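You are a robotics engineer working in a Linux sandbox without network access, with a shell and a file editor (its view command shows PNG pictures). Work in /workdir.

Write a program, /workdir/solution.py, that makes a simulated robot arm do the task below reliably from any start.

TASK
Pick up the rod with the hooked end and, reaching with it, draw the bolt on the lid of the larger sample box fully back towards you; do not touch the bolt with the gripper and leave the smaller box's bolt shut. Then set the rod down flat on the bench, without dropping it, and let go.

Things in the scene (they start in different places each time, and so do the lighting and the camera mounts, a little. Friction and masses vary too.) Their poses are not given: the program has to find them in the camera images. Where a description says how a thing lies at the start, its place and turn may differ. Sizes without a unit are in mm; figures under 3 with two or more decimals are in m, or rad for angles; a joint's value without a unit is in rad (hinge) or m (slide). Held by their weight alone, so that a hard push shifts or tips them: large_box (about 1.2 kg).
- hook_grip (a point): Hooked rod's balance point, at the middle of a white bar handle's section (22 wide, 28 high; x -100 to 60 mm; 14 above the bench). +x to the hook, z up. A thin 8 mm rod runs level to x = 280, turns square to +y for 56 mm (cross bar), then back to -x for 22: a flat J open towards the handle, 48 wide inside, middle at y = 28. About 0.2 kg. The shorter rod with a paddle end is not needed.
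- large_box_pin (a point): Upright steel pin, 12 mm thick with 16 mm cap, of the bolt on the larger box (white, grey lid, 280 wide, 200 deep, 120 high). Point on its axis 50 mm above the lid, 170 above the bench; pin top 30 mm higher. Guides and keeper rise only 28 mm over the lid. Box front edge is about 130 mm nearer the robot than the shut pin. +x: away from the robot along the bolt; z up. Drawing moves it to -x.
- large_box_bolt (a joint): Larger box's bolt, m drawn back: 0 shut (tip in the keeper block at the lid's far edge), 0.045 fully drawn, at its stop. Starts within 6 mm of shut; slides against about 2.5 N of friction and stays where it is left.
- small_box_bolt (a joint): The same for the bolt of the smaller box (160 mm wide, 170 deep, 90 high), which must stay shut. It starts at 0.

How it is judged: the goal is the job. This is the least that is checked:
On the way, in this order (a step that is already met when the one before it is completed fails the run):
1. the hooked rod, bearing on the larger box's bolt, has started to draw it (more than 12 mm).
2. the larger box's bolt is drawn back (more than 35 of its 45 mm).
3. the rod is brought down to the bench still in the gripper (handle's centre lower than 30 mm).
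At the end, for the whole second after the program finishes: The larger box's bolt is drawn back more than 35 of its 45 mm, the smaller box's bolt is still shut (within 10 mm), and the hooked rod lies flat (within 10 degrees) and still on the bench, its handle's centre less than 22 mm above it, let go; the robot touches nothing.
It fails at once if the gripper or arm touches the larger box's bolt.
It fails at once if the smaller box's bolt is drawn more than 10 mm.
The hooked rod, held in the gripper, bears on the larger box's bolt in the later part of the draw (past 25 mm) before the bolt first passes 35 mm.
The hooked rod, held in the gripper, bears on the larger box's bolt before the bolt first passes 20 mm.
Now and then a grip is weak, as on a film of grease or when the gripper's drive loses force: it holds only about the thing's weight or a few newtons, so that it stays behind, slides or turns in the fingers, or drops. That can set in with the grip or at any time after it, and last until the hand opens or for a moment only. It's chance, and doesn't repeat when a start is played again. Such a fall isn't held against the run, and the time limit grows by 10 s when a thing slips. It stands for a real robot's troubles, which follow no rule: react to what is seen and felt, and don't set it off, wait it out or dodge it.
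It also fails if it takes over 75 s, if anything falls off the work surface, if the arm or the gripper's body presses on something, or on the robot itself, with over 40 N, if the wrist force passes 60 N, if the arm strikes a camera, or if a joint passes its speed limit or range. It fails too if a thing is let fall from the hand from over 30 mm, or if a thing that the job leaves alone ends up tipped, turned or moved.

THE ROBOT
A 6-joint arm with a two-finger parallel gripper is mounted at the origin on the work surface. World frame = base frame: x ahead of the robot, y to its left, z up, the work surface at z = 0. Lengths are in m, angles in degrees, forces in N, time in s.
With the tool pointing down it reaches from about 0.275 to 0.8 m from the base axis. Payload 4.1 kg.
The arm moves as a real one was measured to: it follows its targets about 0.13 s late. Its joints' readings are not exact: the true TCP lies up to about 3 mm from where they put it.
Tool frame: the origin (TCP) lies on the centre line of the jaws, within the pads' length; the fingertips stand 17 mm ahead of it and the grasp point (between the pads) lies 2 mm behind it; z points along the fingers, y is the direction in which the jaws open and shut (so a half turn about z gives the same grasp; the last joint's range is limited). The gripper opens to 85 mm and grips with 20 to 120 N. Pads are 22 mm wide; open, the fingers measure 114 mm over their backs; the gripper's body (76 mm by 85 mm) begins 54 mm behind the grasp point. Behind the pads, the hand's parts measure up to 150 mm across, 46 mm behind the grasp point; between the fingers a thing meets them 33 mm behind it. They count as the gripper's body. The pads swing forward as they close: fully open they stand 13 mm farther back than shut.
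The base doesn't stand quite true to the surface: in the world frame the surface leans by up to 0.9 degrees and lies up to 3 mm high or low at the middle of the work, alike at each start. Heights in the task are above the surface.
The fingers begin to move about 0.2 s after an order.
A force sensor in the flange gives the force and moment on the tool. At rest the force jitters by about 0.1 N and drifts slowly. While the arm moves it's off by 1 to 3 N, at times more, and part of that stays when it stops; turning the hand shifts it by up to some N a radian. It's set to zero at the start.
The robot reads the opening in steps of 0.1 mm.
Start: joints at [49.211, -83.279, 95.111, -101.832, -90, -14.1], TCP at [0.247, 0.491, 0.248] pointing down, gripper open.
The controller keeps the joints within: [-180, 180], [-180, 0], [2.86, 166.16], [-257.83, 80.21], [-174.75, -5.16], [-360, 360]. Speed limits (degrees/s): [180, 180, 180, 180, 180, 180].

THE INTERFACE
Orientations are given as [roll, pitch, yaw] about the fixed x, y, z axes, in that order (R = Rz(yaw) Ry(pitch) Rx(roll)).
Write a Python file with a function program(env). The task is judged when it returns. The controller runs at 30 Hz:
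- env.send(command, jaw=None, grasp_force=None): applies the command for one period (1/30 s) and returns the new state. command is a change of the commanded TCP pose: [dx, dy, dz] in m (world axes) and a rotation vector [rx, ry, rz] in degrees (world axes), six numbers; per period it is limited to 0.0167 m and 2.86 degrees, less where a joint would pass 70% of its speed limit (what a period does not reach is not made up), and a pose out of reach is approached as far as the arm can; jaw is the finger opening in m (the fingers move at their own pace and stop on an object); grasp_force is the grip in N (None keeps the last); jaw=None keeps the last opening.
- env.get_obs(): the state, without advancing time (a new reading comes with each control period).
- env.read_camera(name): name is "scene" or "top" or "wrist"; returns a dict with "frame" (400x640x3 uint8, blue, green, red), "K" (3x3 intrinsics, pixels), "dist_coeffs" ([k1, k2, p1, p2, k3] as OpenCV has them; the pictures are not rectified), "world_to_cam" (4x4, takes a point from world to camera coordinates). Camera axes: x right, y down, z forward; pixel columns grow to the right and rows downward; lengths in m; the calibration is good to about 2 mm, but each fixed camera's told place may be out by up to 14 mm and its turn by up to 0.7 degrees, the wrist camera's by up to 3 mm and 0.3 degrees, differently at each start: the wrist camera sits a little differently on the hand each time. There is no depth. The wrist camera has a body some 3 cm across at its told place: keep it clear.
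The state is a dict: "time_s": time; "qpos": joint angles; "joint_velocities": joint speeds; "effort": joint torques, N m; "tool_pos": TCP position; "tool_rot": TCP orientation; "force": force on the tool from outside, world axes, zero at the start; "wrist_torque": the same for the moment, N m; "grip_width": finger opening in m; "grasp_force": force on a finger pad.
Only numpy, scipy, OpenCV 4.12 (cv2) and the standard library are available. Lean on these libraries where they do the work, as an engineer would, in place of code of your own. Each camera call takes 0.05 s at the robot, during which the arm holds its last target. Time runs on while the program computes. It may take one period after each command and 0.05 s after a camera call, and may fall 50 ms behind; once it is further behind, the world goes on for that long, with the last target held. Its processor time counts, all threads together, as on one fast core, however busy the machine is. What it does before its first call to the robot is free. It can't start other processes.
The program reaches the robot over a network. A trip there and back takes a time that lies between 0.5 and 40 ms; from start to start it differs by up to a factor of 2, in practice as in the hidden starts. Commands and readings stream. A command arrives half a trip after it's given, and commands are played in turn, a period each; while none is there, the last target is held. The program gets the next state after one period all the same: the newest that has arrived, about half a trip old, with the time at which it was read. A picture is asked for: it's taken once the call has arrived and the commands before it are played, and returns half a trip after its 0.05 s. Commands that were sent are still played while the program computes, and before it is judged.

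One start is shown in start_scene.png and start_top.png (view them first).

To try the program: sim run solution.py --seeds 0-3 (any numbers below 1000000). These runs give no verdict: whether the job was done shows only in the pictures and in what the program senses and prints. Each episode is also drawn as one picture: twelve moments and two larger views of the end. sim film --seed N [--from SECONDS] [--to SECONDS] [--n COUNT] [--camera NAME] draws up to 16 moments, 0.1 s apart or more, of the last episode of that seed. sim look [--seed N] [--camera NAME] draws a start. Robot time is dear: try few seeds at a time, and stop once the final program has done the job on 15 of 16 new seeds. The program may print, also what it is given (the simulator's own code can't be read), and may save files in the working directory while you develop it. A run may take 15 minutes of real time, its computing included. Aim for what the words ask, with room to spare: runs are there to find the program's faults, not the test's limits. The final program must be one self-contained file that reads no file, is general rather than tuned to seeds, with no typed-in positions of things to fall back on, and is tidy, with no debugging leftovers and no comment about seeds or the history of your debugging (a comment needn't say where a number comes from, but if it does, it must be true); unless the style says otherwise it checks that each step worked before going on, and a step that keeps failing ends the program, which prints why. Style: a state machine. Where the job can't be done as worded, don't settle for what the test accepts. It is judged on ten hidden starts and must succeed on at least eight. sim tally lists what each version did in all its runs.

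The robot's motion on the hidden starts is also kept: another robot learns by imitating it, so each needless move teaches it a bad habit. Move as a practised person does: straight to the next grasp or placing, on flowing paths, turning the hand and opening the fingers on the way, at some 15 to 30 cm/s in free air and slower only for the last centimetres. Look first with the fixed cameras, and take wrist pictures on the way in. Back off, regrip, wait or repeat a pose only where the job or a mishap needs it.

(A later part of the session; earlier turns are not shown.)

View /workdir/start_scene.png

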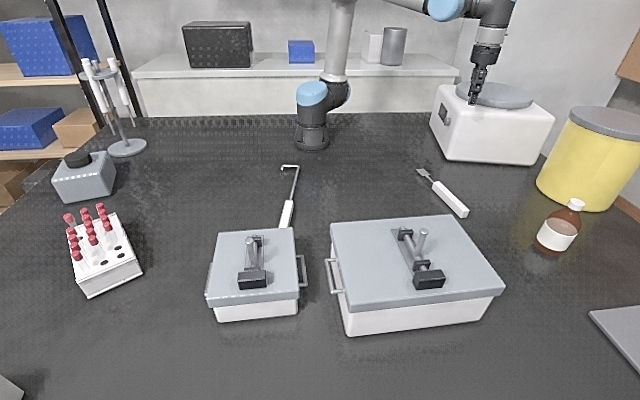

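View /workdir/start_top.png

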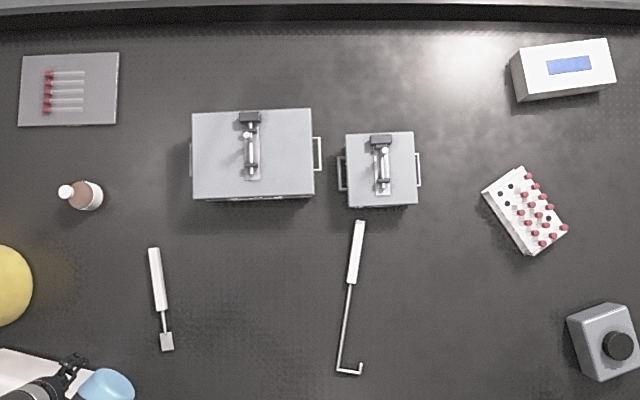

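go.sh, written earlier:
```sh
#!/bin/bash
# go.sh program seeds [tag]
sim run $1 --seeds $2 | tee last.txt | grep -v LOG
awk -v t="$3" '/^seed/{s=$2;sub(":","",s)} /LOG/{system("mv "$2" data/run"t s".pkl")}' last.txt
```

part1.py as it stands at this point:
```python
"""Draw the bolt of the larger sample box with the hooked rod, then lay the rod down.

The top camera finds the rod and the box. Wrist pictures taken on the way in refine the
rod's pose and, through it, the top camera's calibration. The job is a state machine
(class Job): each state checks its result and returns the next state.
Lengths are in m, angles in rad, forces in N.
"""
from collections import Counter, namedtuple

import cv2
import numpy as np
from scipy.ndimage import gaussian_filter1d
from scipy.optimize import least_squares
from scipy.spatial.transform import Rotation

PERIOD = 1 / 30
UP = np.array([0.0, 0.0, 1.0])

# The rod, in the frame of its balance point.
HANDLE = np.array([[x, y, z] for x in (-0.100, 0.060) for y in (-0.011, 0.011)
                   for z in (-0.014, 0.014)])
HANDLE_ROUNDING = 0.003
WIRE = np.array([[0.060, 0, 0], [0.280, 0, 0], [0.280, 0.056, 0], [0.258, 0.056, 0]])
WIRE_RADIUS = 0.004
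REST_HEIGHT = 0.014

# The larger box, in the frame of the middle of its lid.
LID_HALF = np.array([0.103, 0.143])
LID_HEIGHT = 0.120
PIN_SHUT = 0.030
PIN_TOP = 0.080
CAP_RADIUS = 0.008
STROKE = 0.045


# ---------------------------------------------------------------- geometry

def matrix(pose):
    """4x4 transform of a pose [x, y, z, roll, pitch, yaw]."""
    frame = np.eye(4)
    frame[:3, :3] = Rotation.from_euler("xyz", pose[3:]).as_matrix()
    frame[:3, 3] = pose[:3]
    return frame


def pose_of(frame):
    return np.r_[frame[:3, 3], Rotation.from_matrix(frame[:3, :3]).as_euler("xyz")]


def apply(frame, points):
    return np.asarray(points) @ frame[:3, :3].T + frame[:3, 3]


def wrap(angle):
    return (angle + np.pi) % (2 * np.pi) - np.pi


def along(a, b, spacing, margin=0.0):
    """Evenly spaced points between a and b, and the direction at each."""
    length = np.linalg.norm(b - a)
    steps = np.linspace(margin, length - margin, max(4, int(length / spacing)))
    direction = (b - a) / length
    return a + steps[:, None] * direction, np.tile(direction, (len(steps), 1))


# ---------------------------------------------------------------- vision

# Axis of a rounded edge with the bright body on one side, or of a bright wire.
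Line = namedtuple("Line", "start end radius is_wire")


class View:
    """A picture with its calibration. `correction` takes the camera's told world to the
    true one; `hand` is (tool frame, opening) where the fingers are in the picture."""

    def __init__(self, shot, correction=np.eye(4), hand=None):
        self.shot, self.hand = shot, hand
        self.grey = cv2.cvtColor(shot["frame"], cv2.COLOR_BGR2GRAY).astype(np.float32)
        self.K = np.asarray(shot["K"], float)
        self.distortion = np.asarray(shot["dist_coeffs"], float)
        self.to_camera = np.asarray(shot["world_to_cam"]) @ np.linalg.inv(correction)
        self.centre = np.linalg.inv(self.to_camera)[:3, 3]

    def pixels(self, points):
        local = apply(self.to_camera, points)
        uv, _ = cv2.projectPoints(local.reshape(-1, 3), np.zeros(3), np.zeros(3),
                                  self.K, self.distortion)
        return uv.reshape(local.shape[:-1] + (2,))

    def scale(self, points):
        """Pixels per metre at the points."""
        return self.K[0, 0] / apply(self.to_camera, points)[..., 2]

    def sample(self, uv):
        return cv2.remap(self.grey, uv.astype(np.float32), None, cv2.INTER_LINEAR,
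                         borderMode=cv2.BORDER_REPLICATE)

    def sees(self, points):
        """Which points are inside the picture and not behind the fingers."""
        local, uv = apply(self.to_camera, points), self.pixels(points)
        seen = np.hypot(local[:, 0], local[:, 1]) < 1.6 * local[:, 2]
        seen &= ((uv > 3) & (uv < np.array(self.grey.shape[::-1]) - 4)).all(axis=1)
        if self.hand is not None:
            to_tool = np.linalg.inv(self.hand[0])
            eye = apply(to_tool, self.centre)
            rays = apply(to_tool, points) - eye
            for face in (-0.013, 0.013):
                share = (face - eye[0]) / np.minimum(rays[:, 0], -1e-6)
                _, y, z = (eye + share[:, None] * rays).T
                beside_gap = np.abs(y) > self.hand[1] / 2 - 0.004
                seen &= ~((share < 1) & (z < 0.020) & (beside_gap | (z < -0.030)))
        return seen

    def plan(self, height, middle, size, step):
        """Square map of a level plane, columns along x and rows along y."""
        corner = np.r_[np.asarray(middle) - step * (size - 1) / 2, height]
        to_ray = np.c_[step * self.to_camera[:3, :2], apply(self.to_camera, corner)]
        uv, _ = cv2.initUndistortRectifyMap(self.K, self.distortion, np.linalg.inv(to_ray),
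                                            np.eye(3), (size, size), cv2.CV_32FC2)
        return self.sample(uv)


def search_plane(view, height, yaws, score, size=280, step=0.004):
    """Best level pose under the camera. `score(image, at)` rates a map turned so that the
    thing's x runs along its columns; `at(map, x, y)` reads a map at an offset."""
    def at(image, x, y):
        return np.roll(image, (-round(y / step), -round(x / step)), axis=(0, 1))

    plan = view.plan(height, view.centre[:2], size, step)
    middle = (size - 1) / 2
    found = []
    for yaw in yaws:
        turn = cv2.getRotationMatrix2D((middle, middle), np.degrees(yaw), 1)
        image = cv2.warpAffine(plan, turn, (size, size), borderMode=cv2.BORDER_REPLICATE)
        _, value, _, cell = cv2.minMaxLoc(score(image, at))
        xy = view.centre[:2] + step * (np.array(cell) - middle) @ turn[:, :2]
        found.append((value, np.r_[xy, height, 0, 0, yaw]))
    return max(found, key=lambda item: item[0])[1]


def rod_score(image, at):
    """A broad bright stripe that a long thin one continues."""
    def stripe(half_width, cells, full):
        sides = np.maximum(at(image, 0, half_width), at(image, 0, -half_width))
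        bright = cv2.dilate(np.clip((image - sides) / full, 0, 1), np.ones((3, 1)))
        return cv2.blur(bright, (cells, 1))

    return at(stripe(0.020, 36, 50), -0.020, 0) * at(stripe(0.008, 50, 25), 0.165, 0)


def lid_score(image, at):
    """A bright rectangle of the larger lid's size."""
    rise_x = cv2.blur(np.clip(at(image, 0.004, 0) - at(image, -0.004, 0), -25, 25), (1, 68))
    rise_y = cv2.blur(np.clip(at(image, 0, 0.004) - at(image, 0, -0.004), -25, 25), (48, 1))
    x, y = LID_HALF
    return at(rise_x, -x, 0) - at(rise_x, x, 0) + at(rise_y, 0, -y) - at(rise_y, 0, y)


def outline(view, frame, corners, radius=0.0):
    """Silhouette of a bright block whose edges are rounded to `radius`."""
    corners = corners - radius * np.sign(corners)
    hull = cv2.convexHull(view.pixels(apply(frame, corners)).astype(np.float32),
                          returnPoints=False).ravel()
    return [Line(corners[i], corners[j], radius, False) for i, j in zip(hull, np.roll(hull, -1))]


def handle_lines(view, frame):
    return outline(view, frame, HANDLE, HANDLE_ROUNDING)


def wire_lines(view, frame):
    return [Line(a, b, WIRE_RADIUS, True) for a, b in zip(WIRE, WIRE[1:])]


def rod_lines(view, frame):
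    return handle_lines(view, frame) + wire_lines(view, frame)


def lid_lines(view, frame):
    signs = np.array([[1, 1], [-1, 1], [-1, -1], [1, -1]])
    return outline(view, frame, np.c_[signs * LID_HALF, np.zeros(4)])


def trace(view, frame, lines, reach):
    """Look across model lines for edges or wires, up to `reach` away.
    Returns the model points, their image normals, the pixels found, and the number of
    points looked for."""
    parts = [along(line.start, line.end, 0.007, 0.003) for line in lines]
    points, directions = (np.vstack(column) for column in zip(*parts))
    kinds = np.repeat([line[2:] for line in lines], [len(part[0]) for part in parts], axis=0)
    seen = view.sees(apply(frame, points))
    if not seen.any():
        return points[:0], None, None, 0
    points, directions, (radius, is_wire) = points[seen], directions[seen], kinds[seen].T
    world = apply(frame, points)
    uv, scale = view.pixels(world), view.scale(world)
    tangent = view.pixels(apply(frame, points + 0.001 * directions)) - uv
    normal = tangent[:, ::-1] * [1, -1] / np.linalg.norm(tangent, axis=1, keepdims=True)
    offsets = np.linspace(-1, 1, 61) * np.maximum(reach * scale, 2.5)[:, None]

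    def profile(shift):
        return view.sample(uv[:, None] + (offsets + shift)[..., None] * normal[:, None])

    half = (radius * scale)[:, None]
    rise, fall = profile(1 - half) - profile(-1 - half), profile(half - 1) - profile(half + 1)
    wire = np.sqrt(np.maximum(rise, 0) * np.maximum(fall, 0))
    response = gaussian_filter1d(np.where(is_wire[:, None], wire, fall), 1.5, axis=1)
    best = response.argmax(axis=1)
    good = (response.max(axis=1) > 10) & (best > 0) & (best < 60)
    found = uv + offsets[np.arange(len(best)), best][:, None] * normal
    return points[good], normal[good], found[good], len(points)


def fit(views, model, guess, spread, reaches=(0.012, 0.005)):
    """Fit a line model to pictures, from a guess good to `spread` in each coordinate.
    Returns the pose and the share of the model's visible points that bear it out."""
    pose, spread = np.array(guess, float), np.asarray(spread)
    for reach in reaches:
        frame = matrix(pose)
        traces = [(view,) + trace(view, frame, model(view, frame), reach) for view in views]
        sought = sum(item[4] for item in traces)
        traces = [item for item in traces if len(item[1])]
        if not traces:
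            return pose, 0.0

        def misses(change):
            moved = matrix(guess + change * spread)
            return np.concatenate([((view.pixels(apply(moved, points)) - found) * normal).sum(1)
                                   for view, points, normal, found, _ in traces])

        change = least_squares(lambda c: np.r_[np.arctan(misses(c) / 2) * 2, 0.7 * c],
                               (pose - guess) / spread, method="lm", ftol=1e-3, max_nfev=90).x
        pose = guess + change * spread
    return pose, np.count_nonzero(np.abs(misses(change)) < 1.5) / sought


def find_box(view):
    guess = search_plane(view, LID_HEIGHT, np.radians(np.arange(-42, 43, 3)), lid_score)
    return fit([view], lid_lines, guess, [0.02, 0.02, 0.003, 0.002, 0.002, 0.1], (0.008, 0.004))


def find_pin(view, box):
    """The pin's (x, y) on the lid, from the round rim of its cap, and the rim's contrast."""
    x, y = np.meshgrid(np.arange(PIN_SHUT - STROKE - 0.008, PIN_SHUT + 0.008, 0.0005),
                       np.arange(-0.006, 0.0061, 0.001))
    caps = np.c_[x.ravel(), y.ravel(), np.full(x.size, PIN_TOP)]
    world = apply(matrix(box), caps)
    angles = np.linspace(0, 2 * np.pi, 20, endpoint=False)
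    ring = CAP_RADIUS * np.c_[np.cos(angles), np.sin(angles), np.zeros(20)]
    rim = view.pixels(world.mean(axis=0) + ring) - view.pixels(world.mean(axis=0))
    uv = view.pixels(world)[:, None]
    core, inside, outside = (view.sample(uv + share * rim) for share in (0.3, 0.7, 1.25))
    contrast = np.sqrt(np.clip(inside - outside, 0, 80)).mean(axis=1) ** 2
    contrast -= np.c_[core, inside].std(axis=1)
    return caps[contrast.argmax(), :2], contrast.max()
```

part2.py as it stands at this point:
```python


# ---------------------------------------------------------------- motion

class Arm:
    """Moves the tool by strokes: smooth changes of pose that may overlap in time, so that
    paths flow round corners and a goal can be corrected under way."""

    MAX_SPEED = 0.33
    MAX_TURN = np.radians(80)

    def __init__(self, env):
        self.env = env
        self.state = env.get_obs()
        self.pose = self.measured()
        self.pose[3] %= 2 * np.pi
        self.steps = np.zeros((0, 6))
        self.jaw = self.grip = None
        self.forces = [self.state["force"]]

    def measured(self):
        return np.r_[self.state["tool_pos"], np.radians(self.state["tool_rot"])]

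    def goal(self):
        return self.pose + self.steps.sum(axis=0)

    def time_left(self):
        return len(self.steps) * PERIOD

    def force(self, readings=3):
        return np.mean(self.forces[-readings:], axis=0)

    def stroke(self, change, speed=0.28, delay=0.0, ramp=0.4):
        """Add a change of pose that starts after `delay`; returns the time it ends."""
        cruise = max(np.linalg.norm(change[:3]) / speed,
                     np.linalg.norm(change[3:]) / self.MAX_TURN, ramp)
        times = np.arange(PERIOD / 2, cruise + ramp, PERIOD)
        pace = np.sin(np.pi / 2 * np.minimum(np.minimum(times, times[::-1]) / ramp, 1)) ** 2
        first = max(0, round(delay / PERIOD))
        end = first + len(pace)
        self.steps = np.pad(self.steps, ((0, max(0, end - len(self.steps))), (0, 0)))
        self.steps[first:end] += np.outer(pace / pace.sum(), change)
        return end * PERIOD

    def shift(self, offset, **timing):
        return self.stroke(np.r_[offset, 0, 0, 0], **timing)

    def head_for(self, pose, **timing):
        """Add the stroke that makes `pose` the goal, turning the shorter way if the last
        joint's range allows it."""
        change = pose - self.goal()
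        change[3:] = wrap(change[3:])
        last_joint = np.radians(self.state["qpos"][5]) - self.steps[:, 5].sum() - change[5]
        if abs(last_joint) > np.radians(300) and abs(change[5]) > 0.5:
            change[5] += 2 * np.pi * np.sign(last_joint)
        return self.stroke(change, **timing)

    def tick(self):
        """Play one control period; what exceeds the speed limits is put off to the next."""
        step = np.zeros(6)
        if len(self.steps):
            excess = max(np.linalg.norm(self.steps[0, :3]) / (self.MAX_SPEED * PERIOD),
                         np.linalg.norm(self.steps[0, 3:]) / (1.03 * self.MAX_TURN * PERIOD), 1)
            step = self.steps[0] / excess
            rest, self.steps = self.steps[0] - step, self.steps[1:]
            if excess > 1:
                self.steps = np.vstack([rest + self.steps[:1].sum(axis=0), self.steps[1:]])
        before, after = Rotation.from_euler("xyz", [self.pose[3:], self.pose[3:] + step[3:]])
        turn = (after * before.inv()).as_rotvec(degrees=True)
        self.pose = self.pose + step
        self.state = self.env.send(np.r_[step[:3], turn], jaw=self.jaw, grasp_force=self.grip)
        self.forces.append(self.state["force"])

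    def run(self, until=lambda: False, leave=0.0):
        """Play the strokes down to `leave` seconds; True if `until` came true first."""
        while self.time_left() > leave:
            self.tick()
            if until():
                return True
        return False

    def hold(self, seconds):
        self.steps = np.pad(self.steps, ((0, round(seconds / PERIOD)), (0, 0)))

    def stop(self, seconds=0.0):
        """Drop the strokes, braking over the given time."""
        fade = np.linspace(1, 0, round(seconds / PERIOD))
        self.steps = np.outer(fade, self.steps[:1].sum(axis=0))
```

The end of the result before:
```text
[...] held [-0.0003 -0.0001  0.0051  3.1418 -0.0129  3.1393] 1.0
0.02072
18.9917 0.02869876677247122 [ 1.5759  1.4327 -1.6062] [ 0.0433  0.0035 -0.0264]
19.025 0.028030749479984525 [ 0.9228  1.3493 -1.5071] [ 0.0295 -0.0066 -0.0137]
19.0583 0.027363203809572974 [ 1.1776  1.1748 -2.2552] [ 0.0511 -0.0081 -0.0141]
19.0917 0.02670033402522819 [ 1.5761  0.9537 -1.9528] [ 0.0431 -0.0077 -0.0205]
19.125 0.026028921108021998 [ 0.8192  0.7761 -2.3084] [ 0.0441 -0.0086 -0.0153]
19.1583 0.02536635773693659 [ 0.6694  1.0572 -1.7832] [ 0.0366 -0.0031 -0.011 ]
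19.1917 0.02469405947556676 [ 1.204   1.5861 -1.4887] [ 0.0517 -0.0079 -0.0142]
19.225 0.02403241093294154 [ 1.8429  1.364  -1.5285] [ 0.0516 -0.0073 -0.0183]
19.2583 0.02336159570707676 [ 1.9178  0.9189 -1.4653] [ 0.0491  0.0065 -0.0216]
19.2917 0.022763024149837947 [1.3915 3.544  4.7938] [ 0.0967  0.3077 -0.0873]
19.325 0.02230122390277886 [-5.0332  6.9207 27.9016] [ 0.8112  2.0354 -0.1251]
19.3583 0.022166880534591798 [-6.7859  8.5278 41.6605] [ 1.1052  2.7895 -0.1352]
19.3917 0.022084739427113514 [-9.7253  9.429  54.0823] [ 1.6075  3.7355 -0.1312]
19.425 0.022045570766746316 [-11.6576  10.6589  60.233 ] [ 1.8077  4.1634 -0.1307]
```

```bash
cd /workdir; python3 - <<'E'
s=open('part1.py').read()
s=s.replace('''STROKE = 0.045
''','''PIN_DRAWN = PIN_SHUT - 0.045

# How the job is done. Heights are those of the rod's axis above the bench.
VIEW_HEIGHT = 0.240             # of the tool, for the first wrist picture
CARRY_HEIGHT = 0.235
HOOK_HEIGHT = LID_HEIGHT + 0.052
MOUTH = np.array([0.250, 0.028, 0.0])   # where the pin enters the hook
GRASP_RISE = 0.009              # TCP above the handle's axis: the fingertips clear the bench
JAW_OPEN = 0.055
GRIP_FIRM, GRIP_LIGHT = 60, 20
DRAW_SPEED = 0.03               # the box slides under little more force than the bolt
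SENSOR_LEVER = 0.24             # from the force sensor to the rod's axis
MAX_TRIES = 5
''').replace("CAP_RADIUS = 0.008\nPIN_DRAWN = PIN_SHUT - 0.045\n","CAP_RADIUS = 0.008\n").replace("PIN_SHUT = 0.030\n","PIN_SHUT = 0.030\nPIN_DRAWN = PIN_SHUT - 0.045\n")
s=s.replace('''def wire_lines''','''def held_handle_lines(view, frame):
    """Only the edges of the face towards the camera, as the sides' shading changes."""
    side = apply(np.linalg.inv(frame), view.centre)[2]
    return [line for line in handle_lines(view, frame)
            if line.start[2] * side > 0 and line.end[2] * side > 0]


def wire_lines''')
i=s.index("def find_box")
s=s[:i]+'''def find_rod(view):
    """The rod's pose, taking it to lie flat, and the fit's support."""
    guess = search_plane(view, REST_HEIGHT, np.radians(np.arange(0, 360, 4)), rod_score)
    return fit([view], rod_lines, guess, [0.02, 0.02, 0.015, 0.005, 0.005, 0.1],
               (0.02, 0.008, 0.005))


def fallen_poses(top, flat, bench):
    """Poses that look like `flat` from the top camera: either way up, with the handle's
    end on the bench and the hook propped at various heights."""
    ends = apply(matrix(flat), [[HANDLE[0, 0], 0, 0], WIRE[1]])
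    for prop in np.arange(0, 0.25, 0.04):
        heights = bench + REST_HEIGHT + np.array([0, prop])
        shares = (heights - top.centre[2]) / (ends[:, 2] - top.centre[2])
        butt, tip = top.centre + shares[:, None] * (ends - top.centre)
        axis = (tip - butt) / np.linalg.norm(tip - butt)
        for roll in (0, np.pi):
            yield np.r_[butt - HANDLE[0, 0] * axis, roll, -np.arcsin(axis[2]),
                        np.arctan2(axis[1], axis[0])]


def find_box(view, guess=None):
    if guess is None:
        guess = search_plane(view, LID_HEIGHT, np.radians(np.arange(-42, 43, 3)), lid_score)
    return fit([view], lid_lines, guess, [0.02, 0.02, 0.003, 0.001, 0.001, 0.1], (0.01, 0.004))


def find_pin(view, box, nearest, farthest):
    """The pin's x on the lid, from the round rim of its cap, and the rim's contrast."""
    x, y = np.meshgrid(np.arange(nearest - 0.005, farthest + 0.005, 0.0005),
                       np.linspace(-0.005, 0.005, 11))
'''+s[s.index("    caps = np.c_"):].replace("caps[contrast.argmax(), :2]","caps[contrast.argmax(), 0]")+'''

class Bench:
    """How much room there is on the bench, from a top picture with the rod taken out."""

    SIZE, STEP = 280, 0.004

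    def __init__(self, top, rod):
        self.corner = top.centre[:2] - self.STEP * (self.SIZE - 1) / 2
        plan = top.plan(rod[2], top.centre[:2], self.SIZE, self.STEP)
        edges = cv2.Canny(cv2.GaussianBlur(plan, (0, 0), 1).astype(np.uint8), 50, 90)
        cv2.polylines(edges, [self.cells(apply(matrix(rod), np.r_[[[-0.1, 0, 0]], WIRE]))],
                      False, 0, 10)
        cv2.rectangle(edges, (0, 0), (self.SIZE - 1, self.SIZE - 1), 255)
        self.room = self.STEP * cv2.distanceTransform(255 - edges, cv2.DIST_L2, 5)

    def cells(self, points):
        cells = np.rint((points[..., :2] - self.corner) / self.STEP)
        return cells.clip(0, self.SIZE - 1).astype(np.int32)

    def place_near(self, rod):
        """The (x, y, yaw) soonest reached from `rod` with room for the rod and the hand."""
        offsets = np.linspace(-0.2, 0.2, 17)
        dx, dy, turn = (grid.ravel() for grid in
                        np.meshgrid(offsets, offsets, np.radians(np.arange(-120, 121, 10))))
        grip = rod[0] + dx + 1j * (rod[1] + dy)
        shape = np.r_[0, np.linspace(-0.1, 0.28, 11), 0.27 + 0.056j * np.cos(rod[3])]
        needed = np.r_[0.085, np.full(12, 0.045)]
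        points = grip[:, None] + np.exp(1j * (rod[5] + turn))[:, None] * shape
        column, row = self.cells(np.dstack([points.real, points.imag])).transpose(2, 0, 1)
        lack = (needed - self.room[row, column]).max(axis=1).clip(0)
        effort = np.hypot(np.hypot(dx, dy), 0.2 * turn) + 30 * lack
        reachable = (abs(grip) > 0.33) & (abs(grip) < 0.65) & (abs(points).min(axis=1) > 0.2)
        best = np.where(reachable, effort, np.inf).argmin()
        return grip[best].real, grip[best].imag, rod[5] + turn[best]
'''
open('part1.py','w').write(s)
s=open('part2.py').read()
s=s.replace('self.forces = [self.state["force"]]','self.moments = [self.state["wrist_torque"]]').replace('self.forces.append(self.state["force"])','self.moments.append(self.state["wrist_torque"])')
s=s.replace('''    def force(self, readings=3):
        return np.mean(self.forces[-readings:], axis=0)
''','''    def jolt(self):
        """Sudden change of the wrist's moment, which is much less noisy than its force."""
        return self.moments[-1] - np.median(self.moments[-15:], axis=0)
''')
s=s[:s.index("    def stop(")]+'''    def glide(self, velocity):
        """Replace the strokes by one period at this velocity."""
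        self.steps = np.r_[velocity * PERIOD, 0, 0, 0][None]

    def brake(self):
        self.steps = np.outer(np.linspace(1, 0, 6), self.steps[:1].sum(axis=0))
        self.run()

    def give_way(self):
        """Stop where the tool is now, taking back what it still lags behind its target."""
        lag = self.measured() - self.pose
        self.steps = np.r_[lag[:3], wrap(lag[3:])][None]
        self.run()
'''
open('part2.py','w').write(s)
E
cat > part3.py <<'E'


# ---------------------------------------------------------------- the job

class Dropped(Exception):
    """The rod has left the fingers."""


class Failure(Exception):
    """The job cannot go on."""


def grasp_pose(rod, distance=0.0):
    """Tool pose square to the handle, with the wrist camera over the handle's free end."""
    pose = np.r_[rod[:3], np.pi, -rod[4], rod[5] + np.pi]
    pose[:3] -= (GRASP_RISE + distance) * matrix(pose)[:3, 2]
    return pose


class Job:
    def __init__(self, env):
        self.env, self.arm = env, Arm(env)
        to_camera = np.asarray(env.read_camera("wrist")["world_to_cam"])
        self.mount = np.linalg.inv(to_camera @ matrix(self.arm.measured()))
        self.correction = np.eye(4)     # of the top camera
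        self.top = None                 # the picture in which the rod was found
        self.bench = None
        self.level = 0.0                # height of the bench
        self.rod = None                 # its pose where it lies
        self.fallen = False             # it may lie any way
        self.box = None
        self.pin = PIN_SHUT - 0.003     # its x on the lid, and the range it can be in
        self.pin_range = (PIN_SHUT - 0.006, PIN_SHUT)
        self.held = None                # the rod's frame in the tool's
        self.held_seen = None           # the same as a pose, as the wrist camera has it
        self.trouble = None

    def run(self):
        state, tries = self.survey, Counter()
        while state:
            tries[state] += 1
            if tries[state] > MAX_TRIES:
                raise Failure(f"'{state.__name__}' keeps failing: {self.trouble}")
            try:
                state = state()
            except Dropped:
                state = self.retry(self.recover, "the rod slipped out of the fingers")

    def retry(self, state, trouble):
        self.trouble = trouble
        print(f"{self.arm.state['time_s']:.1f} s: {trouble}")
        return state

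    # ---- senses

    def top_view(self):
        return View(self.env.read_camera("top"), self.correction)

    def wrist_view(self):
        shot = self.env.read_camera("wrist")
        tool = np.linalg.inv(self.mount @ shot["world_to_cam"])
        return View(shot, hand=(tool, self.arm.state["grip_width"]))

    def look_at_box(self, view):
        """Update the box's pose and the pin's place on it; False if the box is not seen."""
        box, support = find_box(view, self.box)
        if support < 0.7 and self.box is not None:
            box, support = find_box(view)
        if support < 0.5:
            return False
        self.box = box
        pin, contrast = find_pin(view, box, *self.pin_range)
        print("box",box,support,"pin",pin,contrast) #D
        if contrast > 8:
            self.pin = pin
        return True

    def calibrate_top(self, rod):
        """Correct the top camera so that it sees the rod where the wrist camera does."""
        level = np.array([1, 1, 1, 0, 0, 1])
        self.correction = matrix(rod * level) @ np.linalg.inv(matrix(self.rod * level))
        self.top = View(self.top.shot, self.correction)
        self.box = pose_of(self.correction @ matrix(self.box))
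        self.level = rod[2] - REST_HEIGHT
        self.bench = Bench(self.top, rod)

    def look_at_handle(self, guess):
        """The held rod's pose in the tool frame, or None. It can slide and pitch only."""
        view = self.wrist_view()
        view = View(view.shot, np.linalg.inv(view.hand[0]), (np.eye(4), view.hand[1]))
        spread = [0.03, 1e-5, 0.02, 1e-4, 0.3, 1e-4]

        def attempt(start):
            pose, support = fit([view], held_handle_lines, start, spread, (0.012, 0.003))
            end = [line for line in held_handle_lines(view, matrix(pose))
                   if line.start[0] == line.end[0] < 0]
            end_seen = end and len(trace(view, matrix(pose), end, 0.001)[0]) > 1
            return pose, support if end_seen else 0.7 * support

        pose, support = attempt(guess)
        if support < 0.75:
            starts = [guess + [-slide, 0, 0, 0, pitch, 0]
                      for slide in (0, 0.02, 0.04) for pitch in (0, -0.3, -0.6, 0.3)]
            pose, support = max(map(attempt, starts), key=lambda result: round(result[1], 1))
        print("handle",pose,support) #D
        return pose if support > 0.5 else None

    def slipped(self):
        """Whether the rod has moved in the fingers; if so, its new pose is noted."""
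        seen = self.look_at_handle(self.held_seen)
        if seen is None:
            return False
        change = seen - self.held_seen
        if np.linalg.norm(change[:3]) < 0.003 and abs(change[4]) < 0.035:
            return False
        self.held, self.held_seen = matrix(pose_of(self.held) + change), seen
        return True

    def bolt_drawn(self):
        return self.pin < PIN_DRAWN + 0.004

    # ---- moving with the rod in hand

    def rod_frame(self):
        """The held rod's frame once the present strokes are done."""
        return matrix(self.arm.goal()) @ self.held

    def level_rod(self, x, y, height, yaw):
        roll = np.pi * round(self.rod[3] / np.pi)
        return matrix([x, y, self.level + height, roll, 0, yaw])

    def bring_rod(self, frame, **timing):
        return self.arm.head_for(pose_of(frame @ np.linalg.inv(self.held)), **timing)

    def raise_rod(self, height):
        """Start lifting; returns how soon the rod is high enough to swing."""
        rise = self.level + height - self.rod_frame()[2, 3]
        if rise > 0.005:
            self.arm.shift(rise * UP, speed=0.25, delay=self.arm.time_left() - 0.4)
        return self.arm.time_left() - 0.45

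    def hook_at_pin(self, height):
        frame = self.level_rod(0, 0, height, self.box[5])
        frame[:2, 3] = (apply(matrix(self.box), [self.pin, 0, 0]) - apply(frame, MOUTH))[:2]
        return frame

    def move(self, until=lambda: False, leave=0.0):
        """Arm.run, watching that the rod stays between the fingers."""
        def watch():
            if self.arm.state["grip_width"] < 0.012:
                raise Dropped
            return until()

        return self.arm.run(watch, leave)

    def knocked(self, moment=0.5):
        return np.linalg.norm(self.arm.jolt()) > moment

    # ---- states

    def survey(self):
        """Find the rod and the larger box with the top camera."""
        self.top = self.top_view()
        self.rod, support = find_rod(self.top)
        print("top rod",self.rod,support) #D
        if support < 0.45:
            return self.retry(self.survey, "the hooked rod is not to be seen")
        if not self.look_at_box(self.top):
            return self.retry(self.survey, "the larger box is not to be seen")
        return self.approach

    def approach(self):
        """Swing over the handle and start down, measuring the rod with the wrist camera."""
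        arm = self.arm
        arrival = arm.head_for(grasp_pose(self.rod, VIEW_HEIGHT - self.rod[2] - GRASP_RISE))
        if self.fallen:
            arm.run()
            views = [self.wrist_view(), self.top]
            spread = [0.02, 0.02, 0.01, 0.1, 0.1, 0.1]
            rod, support = max((fit(views, rod_lines, guess, spread, (0.02, 0.006))
                                for guess in fallen_poses(self.top, self.rod, self.level)),
                               key=lambda result: result[1])
        else:
            arm.shift(-0.13 * UP, speed=0.2, delay=arrival - 0.5)
            arm.run(leave=0.6)
            view = self.wrist_view()
            guess = search_plane(view, REST_HEIGHT, [self.rod[5]], rod_score, size=200)
            rod, support = fit([view], rod_lines, guess, [0.02, 0.02, 0.004, 0.005, 0.005, 0.1],
                               (0.02, 0.006, 0.003))
        print("w1",rod,support) #D
        if support < 0.5 or np.linalg.norm((rod - self.rod)[:2]) > 0.06:
            return self.retry(self.recover, "the wrist camera does not find the rod")
        if self.bench is None:
            self.calibrate_top(rod)
        self.rod = rod
        return self.grasp

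    def grasp(self):
        """Come down on the balance point, with a last look on the way, and grip."""
        arm = self.arm
        arm.jaw = JAW_OPEN
        arm.head_for(grasp_pose(self.rod, 0.06), speed=0.2, ramp=0.3)
        arm.run(leave=0.0 if self.fallen else 0.25)
        tilt = 0.03 if self.fallen else 0.002
        rod, support = fit([self.wrist_view()], rod_lines, self.rod,
                           [0.005, 0.005, 0.001, tilt, tilt, 0.03], (0.008, 0.003))
        print("w2",rod,support) #D
        if support < 0.5:
            return self.retry(self.recover, "the rod is not under the hand")
        self.rod = rod
        arm.head_for(grasp_pose(rod), speed=0.12, ramp=0.25)
        if arm.run(lambda: arm.state["force"][2] > 20, leave=0.1):
            arm.give_way()
            arm.shift(0.004 * UP, ramp=0.1)
        arm.jaw, arm.grip = 0.0, GRIP_FIRM
        arm.hold(1.0)
        arm.run(lambda: arm.state["grasp_force"] > GRIP_FIRM / 2)
        arm.glide(np.zeros(3))
        if not 0.017 < arm.state["grip_width"] < 0.025:
            return self.retry(self.recover, "the fingers did not close across the handle")
        squared = np.r_[rod[:3], np.pi * round(rod[3] / np.pi), rod[4:]]
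        self.held = np.linalg.inv(matrix(arm.pose)) @ matrix(squared)
        self.held_seen = self.look_at_handle(pose_of(self.held))
        if self.held_seen is None:
            return self.retry(self.recover, "the handle is not seen between the fingers")
        return self.lift

    def lift(self):
        """Start up and see that the rod comes along."""
        start = self.arm.pose[2]
        self.raise_rod(self.rod[2] + 0.05 if self.bolt_drawn() else CARRY_HEIGHT)
        self.move(lambda: self.arm.pose[2] > start + 0.035)
        if self.slipped():
            self.arm.brake()
            self.bring_rod(matrix(self.rod), speed=0.08)
            return self.retry(self.put_back, "the rod slides in the fingers as it is lifted")
        return self.lay_down if self.bolt_drawn() else self.carry

    def put_back(self):
        """Return a badly held rod to where it just lay and take hold afresh."""
        self.arm.grip = GRIP_LIGHT
        self.arm.shift(0.004 * UP)
        if self.move(lambda: self.knocked(0.2)):
            self.arm.give_way()
        self.open_hand()
        return self.grasp

    def carry(self):
        """Swing the hook round until it is over the pin."""
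        self.bring_rod(self.hook_at_pin(CARRY_HEIGHT), delay=self.raise_rod(CARRY_HEIGHT))
        if self.move(lambda: abs(self.arm.jolt()[2]) > 0.35):
            self.arm.give_way()
            self.slipped()
            return self.retry(self.lift_clear, "the rod met something on the way")
        if self.slipped():
            return self.retry(self.lift_clear, "the rod moved in the fingers on the way")
        return self.hook

    def hook(self):
        """Line hook and pin up in one top picture and lower the hook behind the pin."""
        view = self.top_view()
        self.look_at_box(view)
        expected = self.rod_frame()
        seen, support = fit([view], wire_lines, pose_of(expected),
                            [0.005, 0.005, 0.001, 0.001, 0.001, 0.01])
        error = apply(matrix(seen), MOUTH) - apply(expected, MOUTH)
        print("hook err",error,support) #D
        target = self.hook_at_pin(HOOK_HEIGHT)
        if support > 0.5:
            target[:2, 3] -= error[:2]
        way = target[:3, 3] - expected[:3, 3]
        aligned = self.arm.shift(way * [1, 1, 0], speed=0.1, ramp=0.2)
        self.arm.shift(way * UP, speed=0.12, ramp=0.25, delay=aligned - 0.4)
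        if self.move(lambda: self.knocked(0.3)):
            self.arm.give_way()
            state = self.lift_clear if self.slipped() else self.carry
            return self.retry(state, "the hook came down on something")
        return self.draw

    def draw(self):
        """Pull until the hook is felt to bear, then on by what is left of the bolt's stroke."""
        arm = self.arm
        ahead, across = matrix(self.box * [0, 0, 0, 0, 0, 1])[:3, :2].T
        start, unloaded = arm.pose[:3], np.median(arm.moments[-5:], axis=0)
        end, contact, speed, pull = 0.045, None, 0.0, 0.0
        self.pin_range = (PIN_DRAWN, PIN_SHUT)
        while (left := end - (start - arm.pose[:3]) @ ahead) > 0 and pull < 7:
            speed = min(speed + 0.005, DRAW_SPEED, 0.008 + 4 * left)
            arm.glide(-speed * ahead)
            self.move()
            pull = (unloaded - arm.moments[-1]) @ across / SENSOR_LEVER
            if contact is None and pull > 0.8:
                contact = (start - arm.measured()[:3]) @ ahead
                end = contact + self.pin - PIN_DRAWN + 0.001
        print("contact",contact,end,pull) #D
        arm.shift(0.010 * ahead, ramp=0.2, delay=0.1)
        self.move()
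        if self.slipped():
            return self.retry(self.lift_clear, "the rod moved in the fingers during the pull")
        if contact is None:
            return self.retry(self.carry, "the hook missed the pin")
        return self.check_bolt

    def check_bolt(self):
        """See that the bolt has come back, and not the box with it."""
        before, view = matrix(self.box), self.top_view()
        self.pin, self.pin_range = PIN_DRAWN, (PIN_DRAWN, PIN_DRAWN)
        if not self.look_at_box(view):
            return self.retry(self.check_bolt, "the larger box is not to be seen")
        dragged = -apply(np.linalg.inv(before), self.box[:3])[0]
        print("dragged",dragged) #D
        if dragged > 0.004:
            self.pin = PIN_DRAWN + dragged - 0.002
            self.pin_range = (self.pin, self.pin)
            self.look_at_box(view)
        if not self.bolt_drawn():
            return self.retry(self.draw, "the bolt is not fully back")
        self.raise_rod(CARRY_HEIGHT)
        self.move(leave=0.4)
        return self.lay_down

    def lift_clear(self):
        """Raise a rod that has moved in the fingers until its hook is above the pins."""
        for _ in range(3):
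            rise = self.level + CARRY_HEIGHT - apply(self.rod_frame(), WIRE)[:, 2].min()
            if rise < 0.015:
                break
            self.arm.shift(rise * UP, speed=0.15)
            self.move()
            self.slipped()
        return self.lay_down

    def lay_down(self):
        """Take the rod to the nearest free part of the bench and lower it until it rests."""
        arm = self.arm
        rod = pose_of(self.rod_frame())
        x, y, yaw = self.bench.place_near(rod)
        print("place",x,y,yaw) #D
        stays = np.allclose([x, y, yaw], rod[[0, 1, 5]])
        start = 0.0 if stays else self.raise_rod(CARRY_HEIGHT) + 0.15
        height = self.rod_frame()[2, 3] - self.level
        arrival = self.bring_rod(self.level_rod(x, y, height, yaw), delay=start)
        arm.shift((REST_HEIGHT + 0.035 - height) * UP, speed=0.25, delay=arrival - 0.45)
        if self.move(self.knocked, leave=0.2):
            arm.give_way()
        self.slipped()
        arm.grip = GRIP_LIGHT
        gap = apply(self.rod_frame(), HANDLE)[:, 2].min() - self.level
        near = arm.shift((0.005 - gap) * UP, speed=0.1, ramp=0.25)
        arm.shift(-0.03 * UP, speed=0.01, ramp=0.1, delay=near - 0.15)
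        self.move(lambda: self.knocked(0.3), leave=arm.time_left() - near + 0.1)
        weight = arm.state["force"][2]
        if not self.move(lambda: self.knocked(0.25) or arm.state["force"][2] > weight + 6):
            return self.retry(self.lay_down, "the bench was not felt under the rod")
        print("touch",(matrix(arm.measured())@self.held)[2,3]-self.level) #D
        arm.give_way()
        return self.release

    def open_hand(self):
        self.arm.jaw = JAW_OPEN
        self.arm.hold(0.35)
        self.arm.run()

    def release(self):
        """Let go, draw the hand up and see how the rod lies."""
        laid = pose_of(self.rod_frame())
        self.open_hand()
        self.arm.shift(0.07 * UP, ramp=0.3)
        self.arm.run()
        self.rod, support = fit([self.wrist_view()], rod_lines, laid,
                                [0.01, 0.01, 0.003, 0.02, 0.05, 0.05])
        print("laid",self.rod,support) #D
        if support < 0.5 or abs(self.rod[4]) > 0.1 or self.rod[2] > self.level + 0.026:
            return self.retry(self.recover, "the rod does not lie flat where it was put")
        self.fallen = False
        return None if self.bolt_drawn() else self.grasp

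    def recover(self):
        """Take the empty hand out of the top camera's way, to find the rod again."""
        arm = self.arm
        arm.jaw = JAW_OPEN
        arm.brake()
        self.fallen = True
        risen = arm.shift((VIEW_HEIGHT - arm.pose[2]) * UP)
        back = 0.3 * arm.pose[:2] / np.linalg.norm(arm.pose[:2])
        arm.head_for(np.r_[back, VIEW_HEIGHT, np.pi, 0, arm.pose[5]], delay=risen - 0.6)
        arm.run()
        return self.survey


def program(env):
    np.set_printoptions(precision=4,suppress=True,linewidth=150) #D
    cv2.setNumThreads(1)
    try:
        Job(env).run()
        print("Done: the bolt is drawn and the rod lies on the bench.")
    except Failure as failure:
        print(f"Stopped: {failure}")
E
cat part1.py part2.py part3.py logwrap.py > dev.py; ./go.sh dev.py 0-3
```

```text
seed 0: ran (18.31 s, 0.13 s of it while the program computed)
  peaks (forces smoothed over 0.04 s; joint_speed as a share of its limit): {'wrist_N': 10.83, 'joint_speed': 0.33}
  printed:
    top rod [ 0.4811 -0.3004  0.0206 -0.0001  0.0008  2.9717] 1.0
    box [ 0.7214  0.1841  0.1222 -0.0003 -0.0001 -0.2065] 1.0 pin 0.024000000000000004 23.55039
    w1 [ 0.4739 -0.3019  0.0199  0.007   0.0008  2.9941] 0.9852941176470589
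    w2 [ 0.474  -0.302   0.0194  0.0057  0.0007  2.9967] 0.9516129032258065
    handle [ 0.0011  0.      0.017   3.1416 -0.0139 -3.1416] 1.0
    handle [ 0.0011  0.      0.0169  3.1416 -0.0111 -3.1416] 1.0
    handle [ 0.0017  0.      0.0189  3.1416 -0.0302 -3.1416] 1.0
    box [ 0.7035  0.1878  0.1214 -0.0005 -0.0002 -0.1835] 0.9927536231884058 pin 0.023000000000000003 18.614248
    hook err [-0.0096 -0.0026 -0.0001] 0.9069767441860465
    contact 0.018845393274354295 0.0578453932743543 2.687334639136124
    handle [ 0.0016  0.      0.0187  3.1416 -0.0268 -3.1416] 1.0
    box [ 0.7033  0.1878  0.1216 -0.0007 -0.0003 -0.1849] 1.0 pin -0.015999999999999997 33.863632
    dragged 0.00014262258219288615
    place 0.3874831200114114 0.11304343692709556 -0.7077199418618862
    handle [ 0.0014  0.      0.0175  3.1416 -0.0128 -3.1416] 1.0
    touch 0.007845440221259806
    laid [ 0.3885  0.1137  0.013  -0.021  -0.0178 -0.7037] 1.0
    Done: the bolt is drawn and the rod lies on the bench.
seed 1: ran (17.47 s, 0.12 s of it while the program computed)
  peaks (forces smoothed over 0.04 s; joint_speed as a share of its limit): {'wrist_N': 7.77, 'joint_speed': 0.44}
  printed:
    top rod [ 0.4782 -0.1949  0.0084 -0.0009  0.0009  3.4567] 1.0
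    box [ 0.6994 -0.1478  0.1226  0.0002 -0.0003  0.1514] 0.9855072463768116 pin 0.03100000000000001 61.769985
    w1 [ 0.4851 -0.2112  0.0179 -0.0001  0.0008  3.4701] 0.9672131147540983
    w2 [ 0.4856 -0.2113  0.0183  0.001   0.0009  3.4713] 0.9841269841269841
    handle [-0.0011 -0.      0.0071  3.1416 -0.0071  3.1416] 1.0
    handle [-0.001  -0.      0.0072  3.1416 -0.0091  3.1416] 1.0
    handle [-0.0008 -0.      0.0083  3.1416 -0.0217  3.1416] 1.0
    box [ 0.7058 -0.1609  0.1325  0.0004 -0.0005  0.1668] 0.9782608695652174 pin 0.03050000000000001 62.92582
    hook err [-0.0038 -0.0023 -0.0001] 0.9767441860465116
    contact 0.01876511471952459 0.06526511471952459 2.8707695116891285
    handle [-0.0009 -0.      0.0078  3.1416 -0.0156  3.1416] 1.0
    box [ 0.704  -0.1617  0.1313  0.0006 -0.0007  0.1636] 0.9710144927536232 pin -0.014499999999999996 65.20103
    dragged 0.0019313310997006727
    place 0.3681597523396412 -0.15688862740864498 0.6884388877563222
    handle [-0.001  -0.      0.0073  3.1416 -0.009   3.1416] 1.0
    touch 0.013683523441441863
    laid [ 0.3688 -0.1573  0.0185 -0.0044 -0.0123  0.6959] 1.0
    Done: the bolt is drawn and the rod lies on the bench.
seed 2: stopped at 20.55 s: the force at the wrist passed 60 N (20.55 s, 0.62 s of it while the program computed)
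  peaks (forces smoothed over 0.04 s; joint_speed as a share of its limit): {'wrist_N': 91.88, 'joint_speed': 0.34}
  printed:
    top rod [ 0.5264 -0.2143  0.0261 -0.0003  0.0006  3.3759] 1.0
    box [ 0.7161  0.1736  0.1298  0.0002 -0.     -0.171 ] 0.9202898550724637 pin 0.024500000000000004 32.58995
    w1 [ 0.5122 -0.2183  0.0168  0.0102  0.0014  3.3865] 0.9850746268656716
    w2 [ 0.5118 -0.2177  0.0162  0.0107  0.0016  3.3891] 0.9344262295081968
    handle [0.001  0.     0.0138 3.1416 0.0068 3.1416] 1.0
    handle [0.001  0.     0.0139 3.1416 0.0068 3.1416] 1.0
    handle [ 0.0017  0.      0.0186  3.1416 -0.0628  3.1416] 0.7368421052631579
    8.3 s: the rod moved in the fingers on the way
    handle [ 0.002   0.      0.0189  3.1416 -0.0094  3.1416] 0.8421052631578947
    place 0.36973952076119265 0.10501333104865004 -0.6839070118792315
    handle [ 0.0017  0.      0.018   3.1416 -0.0571  3.1416] 0.8947368421052632
    touch 0.008642547555012342
    laid [ 0.3715  0.1061  0.0136  0.0084  0.0002 -0.6888] 1.0
    w2 [ 0.3716  0.1062  0.0135  0.0083  0.0001 -0.6881] 1.0
    handle [ 0.0016  0.      0.0174  3.1416  0.0025 -3.1416] 1.0
    handle [ 0.0018  0.      0.0339  3.1416  0.0155 -3.1416] 0.9523809523809523
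    16.0 s: the rod slides in the fingers as it is lifted
    16.0 s: the rod slipped out of the fingers
    top rod [ 0.3647  0.1055  0.0165  0.0021 -0.0003  5.5965] 1.0
    box [ 0.6976  0.171   0.1216  0.0003  0.0001 -0.1602] 0.9202898550724637 pin 0.025000000000000005 30.2252
    w1 [ 0.3687  0.1073 -0.0286  0.2228 -0.0971 -0.7002] 0.6114285714285714
    w2 [ 0.3659  0.1042 -0.026   0.3955  0.0065 -0.6919] 1.0
seed 3: ran (17.92 s, 0.16 s of it while the program computed)
  peaks (forces smoothed over 0.04 s; joint_speed as a share of its limit): {'wrist_N': 18.95, 'joint_speed': 0.45}
  printed:
    top rod [ 0.4942 -0.228   0.0225  0.0015 -0.001   3.1263] 1.0
    box [ 0.72   -0.1572  0.1304 -0.0002 -0.      0.048 ] 0.9492753623188406 pin 0.02950000000000001 58.0112
    w1 [ 0.4933 -0.2158  0.0186 -0.0006  0.      3.1405] 0.9855072463768116
    w2 [ 0.4933 -0.2157  0.0188 -0.0014 -0.      3.134 ] 0.8064516129032258
    handle [ 0.0003  0.      0.0132  3.1416 -0.0127 -3.1416] 1.0
    handle [ 0.0003  0.      0.0132  3.1416 -0.0142 -3.1416] 1.0
    handle [ 0.0005  0.      0.0144  3.1416 -0.018  -3.1416] 0.9473684210526315
    box [ 0.7183 -0.1417  0.1275 -0.0003  0.      0.063 ] 0.9782608695652174 pin 0.02950000000000001 34.932655
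    hook err [-0.0014  0.0078 -0.0001] 1.0
    contact 0.02085440339222982 0.06635440339222982 2.6722377708631986
    handle [ 0.0005  0.      0.0149  3.1416 -0.028  -3.1416] 1.0
    box [ 0.7171 -0.1417  0.1279 -0.0004  0.0001  0.0653] 0.9710144927536232 pin -0.014999999999999996 55.018375
    dragged 0.0011351467109023128
    place 0.2950343709432392 -0.19487324573471157 0.062324139573678695
    handle [ 0.0007  0.      0.016   3.1416 -0.0421 -3.1416] 0.9473684210526315
    touch 0.013106409276292983
    laid [ 0.2955 -0.1943  0.0178 -0.0024 -0.0221  0.0755] 1.0
    Done: the bolt is drawn and the rod lies on the bench.
seed 0 drawn, picture: /workdir/pics/film_10_0.png
seed 1 drawn, picture: /workdir/pics/film_10_1.png
seed 2 drawn, picture: /workdir/pics/film_10_2.png
seed 3 drawn, picture: /workdir/pics/film_10_3.png
4 run
```

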